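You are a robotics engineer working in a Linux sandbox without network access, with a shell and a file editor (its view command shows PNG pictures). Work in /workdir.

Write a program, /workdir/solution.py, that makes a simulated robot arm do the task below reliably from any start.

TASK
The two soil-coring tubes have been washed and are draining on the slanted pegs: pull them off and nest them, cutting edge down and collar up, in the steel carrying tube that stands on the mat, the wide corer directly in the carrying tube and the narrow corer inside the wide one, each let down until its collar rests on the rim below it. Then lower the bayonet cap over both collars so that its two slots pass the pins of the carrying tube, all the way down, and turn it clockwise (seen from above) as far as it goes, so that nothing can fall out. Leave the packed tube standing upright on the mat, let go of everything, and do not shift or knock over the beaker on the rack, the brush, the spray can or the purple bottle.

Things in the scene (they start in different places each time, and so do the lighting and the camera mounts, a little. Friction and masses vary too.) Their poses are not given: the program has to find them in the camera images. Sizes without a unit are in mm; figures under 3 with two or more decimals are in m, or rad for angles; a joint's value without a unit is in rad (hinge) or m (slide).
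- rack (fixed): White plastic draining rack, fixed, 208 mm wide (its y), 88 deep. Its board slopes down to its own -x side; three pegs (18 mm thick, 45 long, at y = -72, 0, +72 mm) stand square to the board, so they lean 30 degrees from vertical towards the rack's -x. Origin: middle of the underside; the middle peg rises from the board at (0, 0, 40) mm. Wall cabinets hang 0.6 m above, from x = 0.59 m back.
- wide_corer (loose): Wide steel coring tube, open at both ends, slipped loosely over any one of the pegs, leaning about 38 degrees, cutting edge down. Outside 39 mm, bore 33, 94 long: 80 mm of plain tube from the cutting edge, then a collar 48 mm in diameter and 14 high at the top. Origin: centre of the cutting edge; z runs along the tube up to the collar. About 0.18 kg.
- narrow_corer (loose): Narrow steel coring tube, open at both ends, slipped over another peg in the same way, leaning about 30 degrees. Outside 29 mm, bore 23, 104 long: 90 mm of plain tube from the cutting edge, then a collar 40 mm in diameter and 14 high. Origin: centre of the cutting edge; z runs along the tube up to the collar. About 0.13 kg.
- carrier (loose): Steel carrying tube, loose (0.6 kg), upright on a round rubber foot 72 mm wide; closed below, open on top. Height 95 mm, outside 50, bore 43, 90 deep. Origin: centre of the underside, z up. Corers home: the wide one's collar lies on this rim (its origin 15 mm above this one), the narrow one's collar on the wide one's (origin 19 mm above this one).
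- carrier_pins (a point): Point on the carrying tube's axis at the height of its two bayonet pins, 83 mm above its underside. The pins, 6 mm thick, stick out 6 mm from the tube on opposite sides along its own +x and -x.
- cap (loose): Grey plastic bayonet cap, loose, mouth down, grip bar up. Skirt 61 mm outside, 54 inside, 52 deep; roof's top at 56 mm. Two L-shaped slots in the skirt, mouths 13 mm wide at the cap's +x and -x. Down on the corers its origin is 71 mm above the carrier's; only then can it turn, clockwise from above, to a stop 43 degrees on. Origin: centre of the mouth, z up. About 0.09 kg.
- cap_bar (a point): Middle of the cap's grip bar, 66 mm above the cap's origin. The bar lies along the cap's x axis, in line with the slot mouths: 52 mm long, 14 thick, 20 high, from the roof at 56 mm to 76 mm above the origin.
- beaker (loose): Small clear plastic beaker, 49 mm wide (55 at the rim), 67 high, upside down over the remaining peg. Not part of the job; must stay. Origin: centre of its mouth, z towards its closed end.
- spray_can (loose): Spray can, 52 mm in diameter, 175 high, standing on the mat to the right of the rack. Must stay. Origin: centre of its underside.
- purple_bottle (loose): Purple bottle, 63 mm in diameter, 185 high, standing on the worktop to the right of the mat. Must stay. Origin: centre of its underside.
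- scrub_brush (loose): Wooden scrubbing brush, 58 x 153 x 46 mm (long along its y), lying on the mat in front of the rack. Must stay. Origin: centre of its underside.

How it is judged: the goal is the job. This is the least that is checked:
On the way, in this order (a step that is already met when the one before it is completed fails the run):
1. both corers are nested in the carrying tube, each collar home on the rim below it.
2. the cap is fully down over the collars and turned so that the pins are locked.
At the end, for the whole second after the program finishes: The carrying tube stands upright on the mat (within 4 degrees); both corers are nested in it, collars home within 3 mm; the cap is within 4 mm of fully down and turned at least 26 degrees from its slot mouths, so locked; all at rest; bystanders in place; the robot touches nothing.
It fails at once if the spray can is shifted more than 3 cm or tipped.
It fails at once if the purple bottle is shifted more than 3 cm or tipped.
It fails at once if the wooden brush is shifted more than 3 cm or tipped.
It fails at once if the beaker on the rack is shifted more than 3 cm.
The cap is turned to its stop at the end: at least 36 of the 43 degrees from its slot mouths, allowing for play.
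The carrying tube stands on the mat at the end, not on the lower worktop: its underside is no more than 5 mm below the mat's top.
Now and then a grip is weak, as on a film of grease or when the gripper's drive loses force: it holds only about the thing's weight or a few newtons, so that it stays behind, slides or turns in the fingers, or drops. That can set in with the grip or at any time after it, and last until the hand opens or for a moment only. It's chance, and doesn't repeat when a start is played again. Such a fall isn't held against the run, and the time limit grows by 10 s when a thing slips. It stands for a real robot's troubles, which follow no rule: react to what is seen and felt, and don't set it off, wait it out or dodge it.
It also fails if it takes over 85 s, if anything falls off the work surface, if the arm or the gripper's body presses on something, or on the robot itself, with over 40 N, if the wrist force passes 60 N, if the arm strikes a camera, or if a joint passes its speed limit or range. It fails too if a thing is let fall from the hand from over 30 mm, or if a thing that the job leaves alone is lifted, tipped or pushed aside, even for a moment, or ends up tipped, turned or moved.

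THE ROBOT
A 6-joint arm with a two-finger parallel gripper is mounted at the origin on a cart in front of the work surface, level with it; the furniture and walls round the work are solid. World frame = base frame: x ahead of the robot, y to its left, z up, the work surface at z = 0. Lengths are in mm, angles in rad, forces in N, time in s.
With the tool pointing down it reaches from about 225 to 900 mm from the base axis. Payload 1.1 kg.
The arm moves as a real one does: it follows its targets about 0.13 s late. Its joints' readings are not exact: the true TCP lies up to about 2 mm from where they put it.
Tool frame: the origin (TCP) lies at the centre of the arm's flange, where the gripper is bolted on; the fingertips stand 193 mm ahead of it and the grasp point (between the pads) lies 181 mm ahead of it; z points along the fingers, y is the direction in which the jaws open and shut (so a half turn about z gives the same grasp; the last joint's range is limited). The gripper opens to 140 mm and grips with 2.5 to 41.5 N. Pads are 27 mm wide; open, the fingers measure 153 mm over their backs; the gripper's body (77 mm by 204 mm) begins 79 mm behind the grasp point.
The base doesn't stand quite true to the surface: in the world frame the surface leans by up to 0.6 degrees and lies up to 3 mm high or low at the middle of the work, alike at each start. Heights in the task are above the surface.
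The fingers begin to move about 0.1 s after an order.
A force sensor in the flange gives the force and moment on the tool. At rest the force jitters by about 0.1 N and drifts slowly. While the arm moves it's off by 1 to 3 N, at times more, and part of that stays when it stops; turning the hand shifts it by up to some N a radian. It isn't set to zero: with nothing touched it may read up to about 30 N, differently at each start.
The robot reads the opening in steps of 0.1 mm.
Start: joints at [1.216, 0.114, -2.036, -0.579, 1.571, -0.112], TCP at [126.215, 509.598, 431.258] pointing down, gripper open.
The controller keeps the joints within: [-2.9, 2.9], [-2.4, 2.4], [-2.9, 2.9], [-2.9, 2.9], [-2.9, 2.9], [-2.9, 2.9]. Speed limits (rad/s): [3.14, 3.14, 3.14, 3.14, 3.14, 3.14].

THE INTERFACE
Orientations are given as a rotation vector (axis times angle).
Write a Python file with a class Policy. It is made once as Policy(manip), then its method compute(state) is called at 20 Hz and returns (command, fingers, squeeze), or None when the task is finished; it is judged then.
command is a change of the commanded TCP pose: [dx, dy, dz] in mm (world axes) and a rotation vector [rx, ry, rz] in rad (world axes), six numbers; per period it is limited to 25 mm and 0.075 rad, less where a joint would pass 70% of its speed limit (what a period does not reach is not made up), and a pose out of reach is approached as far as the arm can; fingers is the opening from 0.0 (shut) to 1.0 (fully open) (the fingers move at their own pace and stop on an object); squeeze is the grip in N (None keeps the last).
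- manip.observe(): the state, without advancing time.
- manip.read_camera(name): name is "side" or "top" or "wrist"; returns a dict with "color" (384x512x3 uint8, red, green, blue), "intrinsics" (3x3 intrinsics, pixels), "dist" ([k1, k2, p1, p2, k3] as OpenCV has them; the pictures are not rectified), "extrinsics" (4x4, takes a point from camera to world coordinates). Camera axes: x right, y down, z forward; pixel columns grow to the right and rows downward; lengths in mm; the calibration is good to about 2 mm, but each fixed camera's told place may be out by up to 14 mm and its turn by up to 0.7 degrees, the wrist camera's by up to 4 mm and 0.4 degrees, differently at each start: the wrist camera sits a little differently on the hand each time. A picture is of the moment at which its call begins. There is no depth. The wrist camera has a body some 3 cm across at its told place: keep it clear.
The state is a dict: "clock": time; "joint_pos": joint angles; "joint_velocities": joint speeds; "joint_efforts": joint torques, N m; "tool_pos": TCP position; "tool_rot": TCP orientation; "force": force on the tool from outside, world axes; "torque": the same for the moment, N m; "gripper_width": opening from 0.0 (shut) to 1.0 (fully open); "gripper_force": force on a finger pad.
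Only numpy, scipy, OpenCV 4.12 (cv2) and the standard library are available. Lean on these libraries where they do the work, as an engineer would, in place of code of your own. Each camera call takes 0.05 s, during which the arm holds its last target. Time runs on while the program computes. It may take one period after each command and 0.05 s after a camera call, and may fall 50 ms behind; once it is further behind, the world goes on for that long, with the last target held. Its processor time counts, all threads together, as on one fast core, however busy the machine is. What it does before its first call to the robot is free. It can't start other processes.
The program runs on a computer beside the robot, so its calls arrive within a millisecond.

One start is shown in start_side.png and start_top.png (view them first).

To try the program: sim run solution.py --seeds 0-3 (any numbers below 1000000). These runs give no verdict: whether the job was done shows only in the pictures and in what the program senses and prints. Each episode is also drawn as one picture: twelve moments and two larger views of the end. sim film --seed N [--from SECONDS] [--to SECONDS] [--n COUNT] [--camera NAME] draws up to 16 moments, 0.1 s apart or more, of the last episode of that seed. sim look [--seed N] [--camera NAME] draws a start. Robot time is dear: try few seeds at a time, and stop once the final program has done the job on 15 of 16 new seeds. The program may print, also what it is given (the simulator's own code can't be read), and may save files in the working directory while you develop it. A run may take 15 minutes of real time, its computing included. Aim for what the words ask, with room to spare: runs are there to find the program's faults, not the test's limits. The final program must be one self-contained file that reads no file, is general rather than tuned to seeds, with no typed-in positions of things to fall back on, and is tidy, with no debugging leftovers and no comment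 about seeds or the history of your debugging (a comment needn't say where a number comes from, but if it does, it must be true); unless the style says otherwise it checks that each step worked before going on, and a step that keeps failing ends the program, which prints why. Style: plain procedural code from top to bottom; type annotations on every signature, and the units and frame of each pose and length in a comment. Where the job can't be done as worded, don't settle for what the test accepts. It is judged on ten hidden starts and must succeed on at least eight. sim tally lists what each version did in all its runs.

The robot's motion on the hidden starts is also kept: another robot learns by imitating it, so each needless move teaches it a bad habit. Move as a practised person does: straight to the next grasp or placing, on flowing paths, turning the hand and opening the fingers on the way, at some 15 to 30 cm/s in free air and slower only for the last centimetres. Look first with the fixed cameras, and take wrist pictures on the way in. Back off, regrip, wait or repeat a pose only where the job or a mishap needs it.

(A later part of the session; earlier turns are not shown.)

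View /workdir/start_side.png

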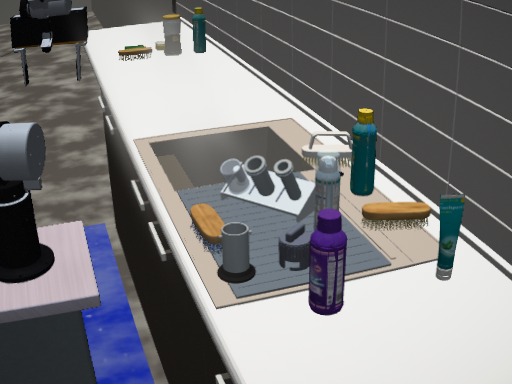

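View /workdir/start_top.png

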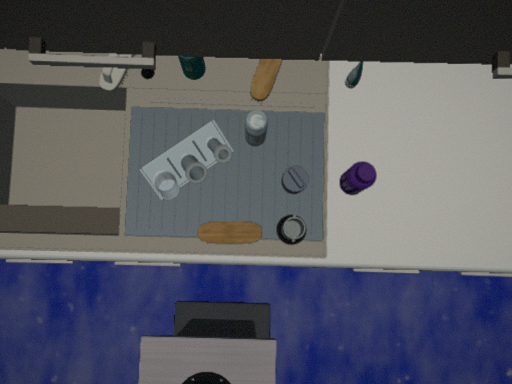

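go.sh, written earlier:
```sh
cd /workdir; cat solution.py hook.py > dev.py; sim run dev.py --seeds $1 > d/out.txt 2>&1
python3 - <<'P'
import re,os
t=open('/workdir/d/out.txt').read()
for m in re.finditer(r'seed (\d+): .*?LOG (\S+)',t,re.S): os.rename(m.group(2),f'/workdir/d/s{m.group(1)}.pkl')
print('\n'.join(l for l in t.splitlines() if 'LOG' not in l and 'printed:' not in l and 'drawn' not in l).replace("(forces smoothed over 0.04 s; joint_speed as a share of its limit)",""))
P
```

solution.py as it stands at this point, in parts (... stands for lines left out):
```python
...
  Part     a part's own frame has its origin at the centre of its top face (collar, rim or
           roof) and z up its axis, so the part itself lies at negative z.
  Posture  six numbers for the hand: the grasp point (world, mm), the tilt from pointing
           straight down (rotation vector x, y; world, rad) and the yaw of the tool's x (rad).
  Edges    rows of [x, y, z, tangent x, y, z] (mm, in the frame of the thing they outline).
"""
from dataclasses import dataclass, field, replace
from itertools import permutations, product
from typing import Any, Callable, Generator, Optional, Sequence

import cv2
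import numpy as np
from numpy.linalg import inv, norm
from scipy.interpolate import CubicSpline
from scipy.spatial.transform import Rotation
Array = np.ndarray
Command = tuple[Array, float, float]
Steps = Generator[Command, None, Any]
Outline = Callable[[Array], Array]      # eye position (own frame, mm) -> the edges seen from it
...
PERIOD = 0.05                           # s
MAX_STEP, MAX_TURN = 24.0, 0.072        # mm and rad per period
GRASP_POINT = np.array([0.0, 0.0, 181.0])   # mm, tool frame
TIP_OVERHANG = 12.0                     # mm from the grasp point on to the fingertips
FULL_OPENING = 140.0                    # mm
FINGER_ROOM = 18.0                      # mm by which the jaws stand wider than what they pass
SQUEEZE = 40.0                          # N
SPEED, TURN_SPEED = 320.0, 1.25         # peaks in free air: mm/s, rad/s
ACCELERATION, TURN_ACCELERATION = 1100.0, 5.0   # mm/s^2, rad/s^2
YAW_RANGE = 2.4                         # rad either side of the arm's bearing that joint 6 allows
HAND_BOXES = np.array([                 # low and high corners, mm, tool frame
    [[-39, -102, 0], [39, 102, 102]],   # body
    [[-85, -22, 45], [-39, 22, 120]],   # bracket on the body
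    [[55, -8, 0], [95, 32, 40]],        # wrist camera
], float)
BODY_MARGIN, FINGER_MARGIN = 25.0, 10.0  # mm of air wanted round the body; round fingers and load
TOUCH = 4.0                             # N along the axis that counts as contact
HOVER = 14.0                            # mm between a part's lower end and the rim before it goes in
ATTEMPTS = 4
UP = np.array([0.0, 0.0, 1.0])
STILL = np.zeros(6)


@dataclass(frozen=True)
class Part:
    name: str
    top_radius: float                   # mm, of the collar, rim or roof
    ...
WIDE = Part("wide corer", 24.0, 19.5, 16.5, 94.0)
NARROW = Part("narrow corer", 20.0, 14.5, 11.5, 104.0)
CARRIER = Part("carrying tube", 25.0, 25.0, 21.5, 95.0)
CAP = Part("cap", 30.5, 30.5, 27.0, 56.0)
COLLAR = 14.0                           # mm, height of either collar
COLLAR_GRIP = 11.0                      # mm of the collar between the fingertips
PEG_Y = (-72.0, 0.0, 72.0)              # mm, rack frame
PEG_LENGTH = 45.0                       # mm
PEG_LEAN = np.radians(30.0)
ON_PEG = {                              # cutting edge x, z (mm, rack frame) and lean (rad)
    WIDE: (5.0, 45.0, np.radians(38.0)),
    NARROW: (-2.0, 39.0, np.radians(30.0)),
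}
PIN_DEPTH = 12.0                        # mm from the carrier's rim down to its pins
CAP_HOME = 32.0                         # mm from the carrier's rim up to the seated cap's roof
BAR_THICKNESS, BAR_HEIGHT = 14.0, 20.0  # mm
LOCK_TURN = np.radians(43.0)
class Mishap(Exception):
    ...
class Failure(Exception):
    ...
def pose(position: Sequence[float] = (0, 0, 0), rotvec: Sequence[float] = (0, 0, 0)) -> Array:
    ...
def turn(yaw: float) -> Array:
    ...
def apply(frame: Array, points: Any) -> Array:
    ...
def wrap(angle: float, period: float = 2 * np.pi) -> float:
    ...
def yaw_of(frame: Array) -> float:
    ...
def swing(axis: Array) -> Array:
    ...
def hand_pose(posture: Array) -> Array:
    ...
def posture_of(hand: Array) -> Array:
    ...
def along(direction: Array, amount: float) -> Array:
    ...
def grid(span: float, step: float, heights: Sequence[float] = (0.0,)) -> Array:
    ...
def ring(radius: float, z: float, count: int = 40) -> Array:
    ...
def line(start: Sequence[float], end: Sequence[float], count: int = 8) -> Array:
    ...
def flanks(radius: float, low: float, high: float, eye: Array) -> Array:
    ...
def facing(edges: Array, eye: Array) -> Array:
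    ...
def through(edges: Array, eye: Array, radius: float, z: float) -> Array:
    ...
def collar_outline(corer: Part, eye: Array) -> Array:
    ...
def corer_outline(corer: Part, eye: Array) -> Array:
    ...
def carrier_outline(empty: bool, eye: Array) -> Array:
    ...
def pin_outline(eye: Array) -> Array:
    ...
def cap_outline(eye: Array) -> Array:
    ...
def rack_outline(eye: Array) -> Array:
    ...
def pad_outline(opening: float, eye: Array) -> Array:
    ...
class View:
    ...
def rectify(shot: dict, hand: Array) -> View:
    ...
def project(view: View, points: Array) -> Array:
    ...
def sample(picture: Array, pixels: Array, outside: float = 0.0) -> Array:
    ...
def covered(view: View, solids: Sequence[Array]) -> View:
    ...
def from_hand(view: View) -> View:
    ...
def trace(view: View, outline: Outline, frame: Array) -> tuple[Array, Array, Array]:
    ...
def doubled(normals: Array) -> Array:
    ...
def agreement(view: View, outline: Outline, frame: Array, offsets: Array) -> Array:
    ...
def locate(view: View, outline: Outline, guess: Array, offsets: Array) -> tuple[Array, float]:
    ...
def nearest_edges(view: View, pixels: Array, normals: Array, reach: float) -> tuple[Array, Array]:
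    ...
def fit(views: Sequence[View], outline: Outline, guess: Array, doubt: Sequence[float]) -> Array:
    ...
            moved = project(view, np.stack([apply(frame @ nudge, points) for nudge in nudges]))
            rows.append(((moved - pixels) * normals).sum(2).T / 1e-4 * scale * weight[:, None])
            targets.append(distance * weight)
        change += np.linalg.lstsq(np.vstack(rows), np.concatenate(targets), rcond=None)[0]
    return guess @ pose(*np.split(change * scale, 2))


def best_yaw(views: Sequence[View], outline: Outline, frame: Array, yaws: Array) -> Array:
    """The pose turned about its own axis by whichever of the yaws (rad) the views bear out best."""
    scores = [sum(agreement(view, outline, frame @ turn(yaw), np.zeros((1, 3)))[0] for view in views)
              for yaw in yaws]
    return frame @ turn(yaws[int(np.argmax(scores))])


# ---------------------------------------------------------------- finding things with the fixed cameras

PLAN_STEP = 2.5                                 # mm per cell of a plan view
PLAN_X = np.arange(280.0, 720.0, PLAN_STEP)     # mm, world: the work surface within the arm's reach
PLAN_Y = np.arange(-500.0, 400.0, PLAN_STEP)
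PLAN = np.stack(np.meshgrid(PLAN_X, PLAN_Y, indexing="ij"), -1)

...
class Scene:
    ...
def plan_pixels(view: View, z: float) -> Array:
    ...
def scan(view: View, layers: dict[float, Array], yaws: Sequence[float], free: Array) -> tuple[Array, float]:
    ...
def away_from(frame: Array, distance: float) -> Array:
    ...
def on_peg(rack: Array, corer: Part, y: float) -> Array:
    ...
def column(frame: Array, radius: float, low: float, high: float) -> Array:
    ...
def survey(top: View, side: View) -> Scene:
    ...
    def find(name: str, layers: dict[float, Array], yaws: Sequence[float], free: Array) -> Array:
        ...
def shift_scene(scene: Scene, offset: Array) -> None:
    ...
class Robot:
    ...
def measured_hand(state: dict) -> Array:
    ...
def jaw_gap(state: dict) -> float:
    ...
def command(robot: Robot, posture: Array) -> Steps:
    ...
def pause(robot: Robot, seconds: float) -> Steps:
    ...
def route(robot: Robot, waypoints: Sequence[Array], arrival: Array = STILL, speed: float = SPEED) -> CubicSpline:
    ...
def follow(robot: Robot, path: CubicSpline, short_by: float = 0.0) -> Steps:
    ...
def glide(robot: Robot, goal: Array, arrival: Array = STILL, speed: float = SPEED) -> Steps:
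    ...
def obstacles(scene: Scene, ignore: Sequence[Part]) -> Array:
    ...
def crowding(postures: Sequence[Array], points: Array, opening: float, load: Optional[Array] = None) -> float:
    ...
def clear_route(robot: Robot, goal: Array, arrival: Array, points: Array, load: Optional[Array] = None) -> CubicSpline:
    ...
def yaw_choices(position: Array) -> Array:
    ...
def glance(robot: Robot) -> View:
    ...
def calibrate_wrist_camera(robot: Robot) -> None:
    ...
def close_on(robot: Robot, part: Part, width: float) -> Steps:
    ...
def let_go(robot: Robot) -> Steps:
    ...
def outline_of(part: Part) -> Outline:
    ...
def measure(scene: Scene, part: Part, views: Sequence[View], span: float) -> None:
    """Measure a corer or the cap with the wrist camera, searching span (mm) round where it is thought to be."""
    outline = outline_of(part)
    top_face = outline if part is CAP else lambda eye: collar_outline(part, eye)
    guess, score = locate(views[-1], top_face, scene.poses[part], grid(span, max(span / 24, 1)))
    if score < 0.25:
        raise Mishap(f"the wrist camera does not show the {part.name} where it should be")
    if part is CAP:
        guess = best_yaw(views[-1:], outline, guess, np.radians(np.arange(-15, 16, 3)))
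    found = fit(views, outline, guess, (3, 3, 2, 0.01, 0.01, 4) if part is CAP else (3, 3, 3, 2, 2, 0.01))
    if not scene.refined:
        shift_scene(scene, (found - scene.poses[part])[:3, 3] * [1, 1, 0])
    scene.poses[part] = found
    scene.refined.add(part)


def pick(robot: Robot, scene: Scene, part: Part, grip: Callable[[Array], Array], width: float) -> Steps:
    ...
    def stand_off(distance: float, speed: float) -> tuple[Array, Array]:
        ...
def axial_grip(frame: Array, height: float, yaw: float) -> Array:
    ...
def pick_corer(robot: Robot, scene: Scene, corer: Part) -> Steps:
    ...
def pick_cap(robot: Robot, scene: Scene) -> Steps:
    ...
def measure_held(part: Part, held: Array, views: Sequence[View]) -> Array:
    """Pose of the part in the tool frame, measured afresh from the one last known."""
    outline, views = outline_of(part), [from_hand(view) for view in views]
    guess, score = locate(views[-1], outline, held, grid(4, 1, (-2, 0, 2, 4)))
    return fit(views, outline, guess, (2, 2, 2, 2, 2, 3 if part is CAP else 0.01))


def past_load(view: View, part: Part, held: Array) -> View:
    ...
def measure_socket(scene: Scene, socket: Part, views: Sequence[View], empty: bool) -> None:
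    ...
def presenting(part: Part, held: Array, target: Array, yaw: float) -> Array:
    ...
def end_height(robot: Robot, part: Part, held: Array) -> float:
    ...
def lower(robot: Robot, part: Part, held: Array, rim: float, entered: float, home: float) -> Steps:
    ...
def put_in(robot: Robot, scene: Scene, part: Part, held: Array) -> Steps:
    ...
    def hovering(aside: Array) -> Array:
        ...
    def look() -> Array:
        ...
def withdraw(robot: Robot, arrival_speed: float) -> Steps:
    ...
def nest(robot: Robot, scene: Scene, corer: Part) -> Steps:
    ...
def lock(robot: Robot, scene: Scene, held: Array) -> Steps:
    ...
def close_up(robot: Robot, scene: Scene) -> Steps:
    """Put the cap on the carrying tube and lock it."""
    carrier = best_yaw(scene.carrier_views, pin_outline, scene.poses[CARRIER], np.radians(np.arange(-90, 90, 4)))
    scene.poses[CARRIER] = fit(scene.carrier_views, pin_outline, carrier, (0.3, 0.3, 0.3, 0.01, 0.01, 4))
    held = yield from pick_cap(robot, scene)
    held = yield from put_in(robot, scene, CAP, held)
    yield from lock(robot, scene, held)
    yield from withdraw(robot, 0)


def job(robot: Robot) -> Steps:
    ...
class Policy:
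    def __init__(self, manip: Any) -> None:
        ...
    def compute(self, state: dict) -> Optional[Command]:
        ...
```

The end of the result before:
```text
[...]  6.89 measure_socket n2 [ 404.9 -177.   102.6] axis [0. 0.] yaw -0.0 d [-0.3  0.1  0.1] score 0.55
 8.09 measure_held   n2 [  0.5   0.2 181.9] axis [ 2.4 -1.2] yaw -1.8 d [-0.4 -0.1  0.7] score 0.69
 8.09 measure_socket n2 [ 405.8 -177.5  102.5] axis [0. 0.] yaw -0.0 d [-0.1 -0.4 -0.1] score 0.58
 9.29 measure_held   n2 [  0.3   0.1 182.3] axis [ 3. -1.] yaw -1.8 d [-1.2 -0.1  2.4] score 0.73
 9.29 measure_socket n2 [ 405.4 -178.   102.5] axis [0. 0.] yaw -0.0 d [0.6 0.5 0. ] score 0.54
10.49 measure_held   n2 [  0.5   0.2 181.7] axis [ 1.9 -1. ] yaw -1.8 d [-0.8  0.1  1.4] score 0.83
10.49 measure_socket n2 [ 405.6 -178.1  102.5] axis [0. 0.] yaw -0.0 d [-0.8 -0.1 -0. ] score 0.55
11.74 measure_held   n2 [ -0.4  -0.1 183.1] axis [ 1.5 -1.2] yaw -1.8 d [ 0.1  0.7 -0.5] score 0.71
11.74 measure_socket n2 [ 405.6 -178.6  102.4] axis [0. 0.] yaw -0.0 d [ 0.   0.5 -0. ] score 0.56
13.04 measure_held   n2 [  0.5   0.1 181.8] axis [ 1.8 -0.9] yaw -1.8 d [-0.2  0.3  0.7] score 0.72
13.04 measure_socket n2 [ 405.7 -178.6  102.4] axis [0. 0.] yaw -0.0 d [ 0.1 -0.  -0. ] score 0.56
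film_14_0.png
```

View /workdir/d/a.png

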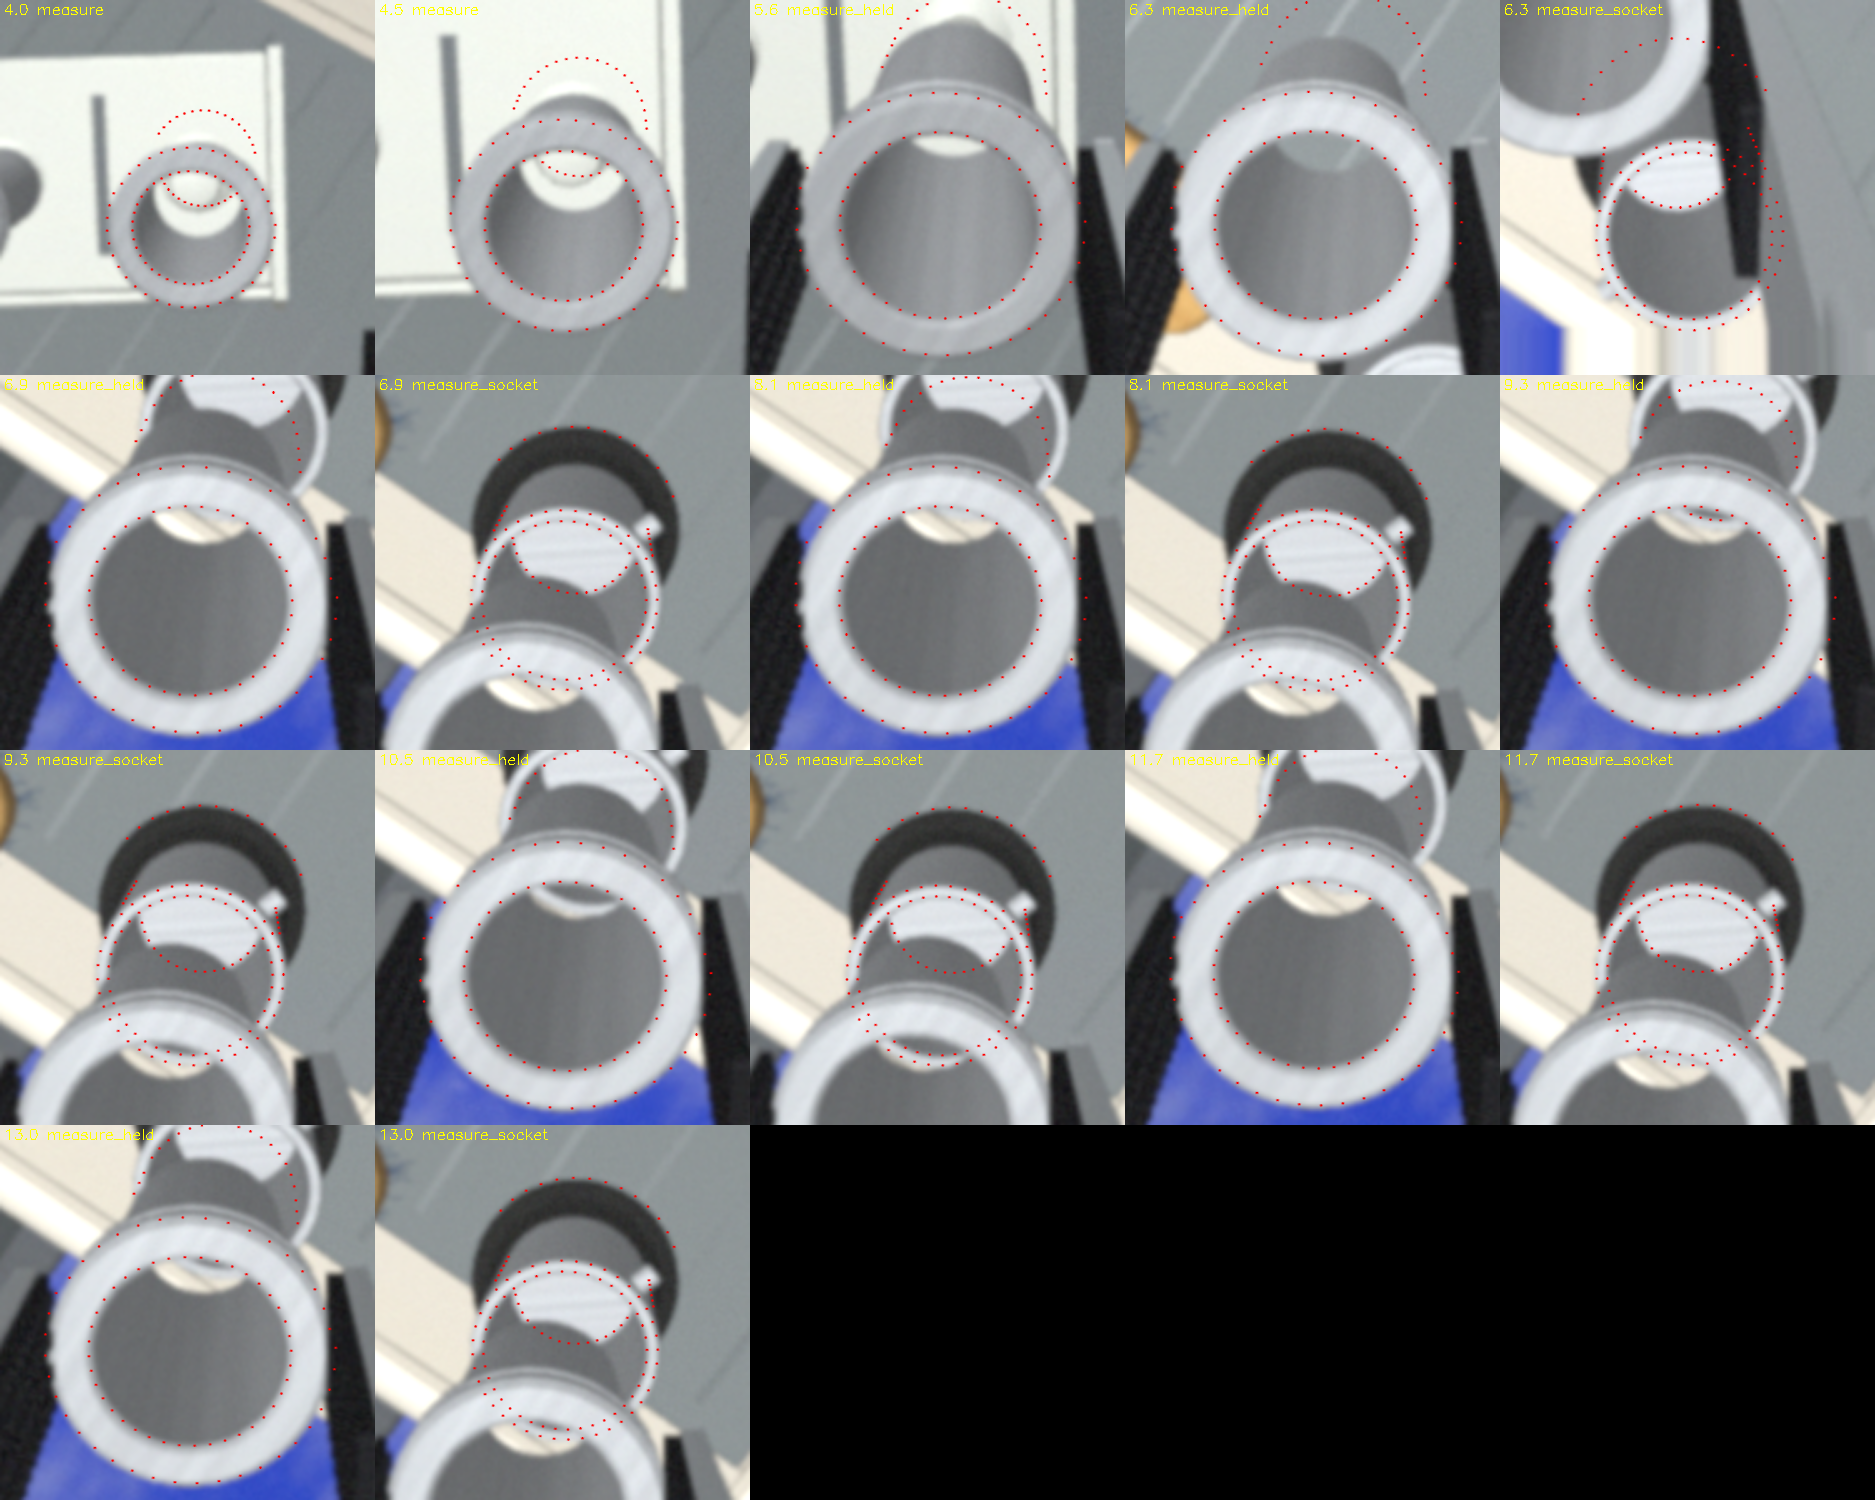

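```bash
cd /workdir; python3 - <<'E'
s=open('solution.py').read()
a=s.index('def best_yaw');b=s.index('# ---------------------------------------------------------------- finding things')
s=s[:a]+'''def best_turn(views: Sequence[View], outline: Outline, frame: Array, axis: Array, degrees: Array) -> Array:
    """The pose turned about an axis (its own frame) by whichever of the angles the views bear out best."""
    def evidence(view: View, turned: Array) -> float:
        _, pixels, normals = trace(view, outline, turned)
        votes = (sample(view.grain, pixels[None])[0] * doubled(normals)).sum(1)
        return float((votes - 0.2) @ (sample(view.hidden, pixels[None], 1)[0] == 0))

    return max((frame @ pose(rotvec=axis * angle) for angle in np.radians(degrees)),
               key=lambda turned: sum(evidence(view, turned) for view in views))


'''+s[b:]
s=s.replace("guess = best_yaw(views[-1:], outline, guess, np.radians(np.arange(-15, 16, 3)))\n","""guess = best_turn(views[-1:], outline, guess, UP, np.arange(-15, 16, 3))
    else:
        guess = best_turn(views[-1:], outline, guess, ACROSS, np.arange(-12, 13, 1.5))
""")
s=s.replace("best_yaw(scene.carrier_views, pin_outline, scene.poses[CARRIER], np.radians(np.arange(-90, 90, 4)))","best_turn(scene.carrier_views, pin_outline, scene.poses[CARRIER], UP, np.arange(-90, 90, 4))")
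s=s.replace("STILL = np","ACROSS = np.array([0.0, 1.0, 0.0])\nSTILL = np")
s=s.replace("""    guess, score = locate(views[-1], outline, held, grid(4, 1, (-2, 0, 2, 4)))
""","""    guess, score = locate(views[-1], outline, held, grid(4, 1, (-2, 0, 2, 4)))
    guess = best_turn(views[-1:], outline, guess, ACROSS @ guess[:3, :3], np.arange(-12, 13, 1.5))
""")
s=s.replace("WIDE: (5.0, 45.0, np.radians(38.0))","WIDE: (0.0, 41.0, np.radians(34.0))")
s=s.replace("def ring(","@cache\ndef ring(").replace("from itertools import permutations, product","from functools import cache\nfrom itertools import permutations")
open('solution.py','w').write(s)
E
bash go.sh 0; python3 an.py phases 0; python3 an.py fits 0; ls -t pics | head -1
```

View /workdir/d/a.png

```text
seed 0: ran (27.47 s, 0.42 s of it while the program computed)
  peaks : {'wrist_N': 10.39, 'joint_speed': 0.43}
1 run
 0.00 nest/pick_corer/pick/follow 635 ms [126.2 508.5 249.6] [-0.1  0.  76.1] w 140.0
 3.98 nest/pick_corer/pick/glide/follow 64 ms [506.2 -57.9 221.2] [ 19.1 -28.   32.1] w 66.0
 4.88 nest/pick_corer/pick/close_on/pause 0 ms [552.1 -22.3 124.5] [ 17.2 -24.1  32.1] w 66.0
 5.17 nest/pick_corer/glide/follow 2 ms [551.6 -22.6 125.6] [ 17.2 -24.1  32.1] w 46.7
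 5.62 nest/put_in/follow 45 ms [527.2 -40.4 176.9] [ 17.1 -23.9  32.1] w 46.7
 6.33 nest/put_in/glide/follow 48 ms [ 422.4 -151.6  215.2] [ 3.2 -4.7 34.1] w 46.7
 6.72 nest/put_in/pause 1 ms [ 404.3 -176.6  211.7] [ 0.7 -0.9 34.5] w 46.7
 6.92 nest/put_in/glide/follow 45 ms [ 404.7 -177.3  211.5] [ 0.5 -0.7 34.5] w 46.7
 7.08 nest/put_in/lower 0 ms [ 405.4 -178.4  209.9] [ 0.3 -0.4 34.5] w 46.7
 9.07 nest/withdraw/let_go/pause 0 ms [ 405.4 -178.4  116.1] [ 0.3 -0.4 34.5] w 46.7
 9.28 nest/withdraw/glide/follow 0 ms [ 405.4 -178.4  117.1] [ 0.3 -0.4 34.5] w 59.2
 9.78 nest/pick_corer/pick/follow 48 ms [ 405.7 -177.3  184.8] [ 0.4 -0.5 34.3] w 64.7
10.88 nest/pick_corer/pick/glide/follow 26 ms [477.5  14.1 205.3] [ 16.9 -24.8   4.1] w 58.1
11.62 nest/pick_corer/pick/close_on/pause 1 ms [510.4  36.9 136.8] [ 17.5 -23.9   4.1] w 58.1
11.93 nest/pick_corer/glide/follow 2 ms [509.9  36.5 137.8] [ 17.5 -23.9   4.1] w 38.6
12.38 nest/put_in/follow 40 ms [486.   18.1 189.2] [ 17.4 -23.7   4. ] w 38.6
13.12 nest/put_in/glide/follow 35 ms [ 415.7 -152.1  237.6] [ 2.7 -4.  -0.1] w 38.6
13.47 nest/put_in/pause 0 ms [ 404.2 -177.6  235.5] [ 0.2 -0.7 -0.8] w 38.6
13.68 nest/put_in/glide/follow 42 ms [ 404.3 -178.3  235.2] [ 0.2 -0.5 -0.8] w 38.6
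13.82 nest/put_in/lower 0 ms [ 404.4 -179.   233.6] [ 0.1 -0.3 -0.9] w 38.6
15.82 nest/withdraw/let_go/pause 0 ms [ 404.4 -179.   130.6] [ 0.1 -0.3 -0.9] w 38.6
16.02 nest/withdraw/glide/follow 0 ms [ 404.4 -179.   131.7] [ 0.1 -0.3 -0.9] w 51.1
16.52 close_up/pick_cap/pick/follow 67 ms [ 404.7 -179.1  199.2] [ 0.1 -0.3 -1.1] w 56.6
18.27 close_up/pick_cap/pick/glide/follow 30 ms [ 530.4 -235.2  140.4] [ -0.   -0.  -83.7] w 79.0
19.12 close_up/pick_cap/pick/close_on/pause 0 ms [ 534.7 -232.7   61.9] [ -0.   -0.  -76.8] w 79.0
19.43 close_up/pick_cap/glide/follow 2 ms [ 534.7 -232.7   63. ] [ -0.   -0.  -76.8] w 60.1
19.93 close_up/put_in/follow 44 ms [ 533.6 -232.2  142.3] [ -0.   0. -77.] w 60.1
20.52 close_up/put_in/glide/follow 30 ms [ 435.8 -188.8  199.2] [  -0.1    0.1 -101.4] w 60.1
20.93 close_up/put_in/pause 0 ms [ 408.  -173.2  197.7] [  -0.2    0.2 -108.4] w 60.1
21.12 close_up/put_in/glide/follow 34 ms [ 407.7 -173.6  197.1] [  -0.1    0.3 -108.4] w 60.1
21.27 close_up/put_in/lower 0 ms [ 407.6 -173.8  195.4] [  -0.     0.4 -108.4] w 60.1
23.32 close_up/lock 1 ms [ 407.6 -173.8  131.6] [  -0.     0.4 -109. ] w 60.1
25.12 close_up/lock/pause 0 ms [ 407.7 -173.9  131.6] [   0.3    0.2 -163. ] w 60.1
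25.32 close_up/withdraw/let_go/pause 0 ms [ 407.7 -173.9  131.6] [   0.3    0.2 -163. ] w 60.1
25.52 close_up/withdraw/glide/follow 1 ms [ 407.7 -173.9  132.8] [   0.3    0.2 -163. ] w 72.7
26.12  18 ms [ 407.7 -173.9  191.6] [   0.3    0.2 -163. ] w 78.1
 0.00 calibrate_wris n1 [-1.9  1.8 -1.3] axis [-0. -0.] yaw -0.2 d [-0.9 -0.2  0.7] score 0.98
 3.98 measure        n1 [551.7 -22.5 126.1] axis [-23.7 -16.6] yaw 34.2 d [ 0.3 -0.3 -0.9] score 0.83
 4.47 measure        n2 [552.5 -22.  123.6] axis [-23.7 -16.7] yaw 34.2 d [-0.1  0.5 -2.4] score 0.86
 5.62 measure_held   n1 [ -0.3  -0.  183.1] axis [1.2 0.1] yaw -2.3 d [ 0.8  0.1 -2.4] score 0.92
 6.33 measure_held   n2 [ -0.   -0.  182.3] axis [ 1.1 -0. ] yaw -2.3 d [-0.7  0.   1.2] score 0.82
 6.33 measure_socket n1 [ 404.3 -176.6  102.4] axis [0. 0.] yaw -0.0 d [ 0.1 -1.3 -0.6] score 0.30
 6.92 measure_held   n2 [ -0.2  -0.  182.4] axis [ 0.7 -0. ] yaw -2.3 d [-0.2 -0.   0.1] score 0.94
 6.92 measure_socket n2 [ 405.7 -177.3  102.6] axis [0. 0.] yaw -0.0 d [-0.6 -0.7  0.2] score 0.44
 9.78 measure_socket n1 [ 406.2 -178.7  116. ] axis [0. 0.] yaw -0.0 d [ 0.3 -0.1  0.2] score 0.82
 9.78 measure_socket n1 [ 406.1 -177.1  102.5] axis [0. 0.] yaw -0.0 d [-0.6  0.2 -0.1] score 0.79
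10.88 measure        n1 [510.4  36.7 136.9] axis [-23.5 -17. ] yaw 34.2 d [-0.6 -0.6 -0.1] score 0.81
11.22 measure        n2 [510.8  37.2 135.9] axis [-23.5 -17. ] yaw 34.2 d [ 0.3  0.5 -1. ] score 0.85
12.38 measure_held   n1 [ -0.7  -0.2 183.8] axis [ 0.7 -0.2] yaw -30.4 d [ 1.3  0.3 -3.5] score 0.91
13.12 measure_held   n2 [ -0.2  -0.1 182.5] axis [ 0.7 -0.2] yaw -30.4 d [ 0.5  0.1 -1.2] score 0.90
13.12 measure_socket n1 [ 404.  -177.5  115.9] axis [0. 0.] yaw -0.0 d [-0.2 -0.8 -0. ] score 0.80
13.68 measure_held   n2 [ -0.3  -0.1 182.6] axis [ 0.5 -0.2] yaw -30.4 d [-0.1 -0.   0. ] score 0.91
13.68 measure_socket n2 [ 404.5 -177.6  115.9] axis [0. 0.] yaw -0.0 d [-1.5 -0.1  0. ] score 0.57
16.52 measure_socket n1 [ 405.2 -179.5  130.3] axis [0. 0.] yaw -0.0 d [ 0.3 -0.1  0. ] score 0.86
16.52 measure_socket n1 [ 406.  -176.1  102.4] axis [0. 0.] yaw -0.0 d [-0.1 -0.  -0. ] score 0.95
16.52 close_up       n2 [ 406.  -176.1  102.5] axis [0. 0.] yaw -18.8 d [-0.  -0.   0.1] score 0.83
18.27 measure        n1 [ 534.4 -232.7   63.8] axis [-0.  0.] yaw 13.3 d [ 0.1  0.6 -0.2] score 0.71
18.73 measure        n2 [ 534.7 -232.7   63.9] axis [-0.  0.] yaw 13.2 d [-0.7  0.   0. ] score 0.64
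19.93 measure_held   n1 [  0.3   0.1 178.3] axis [0.2 0.1] yaw -90.0 d [ 0.5 -0.1  0.2] score 0.69
20.52 measure_held   n2 [  0.3   0.1 178.3] axis [0.2 0.2] yaw -89.5 d [ 0.  -0.  -0.1] score 0.69
20.52 measure_socket n1 [ 407.8 -173.5  102.5] axis [0. 0.] yaw -18.8 d [-0.1  0.6 -0. ] score 0.67
21.12 measure_held   n2 [  0.2   0.  178.5] axis [0.2 0.3] yaw -89.4 d [ 0.9 -0.  -1.8] score 0.67
21.12 measure_socket n2 [ 408.2 -173.6  102.6] axis [0. 0.] yaw -18.8 d [-0.6 -0.1  0.1] score 0.82
film_15_0.png
```

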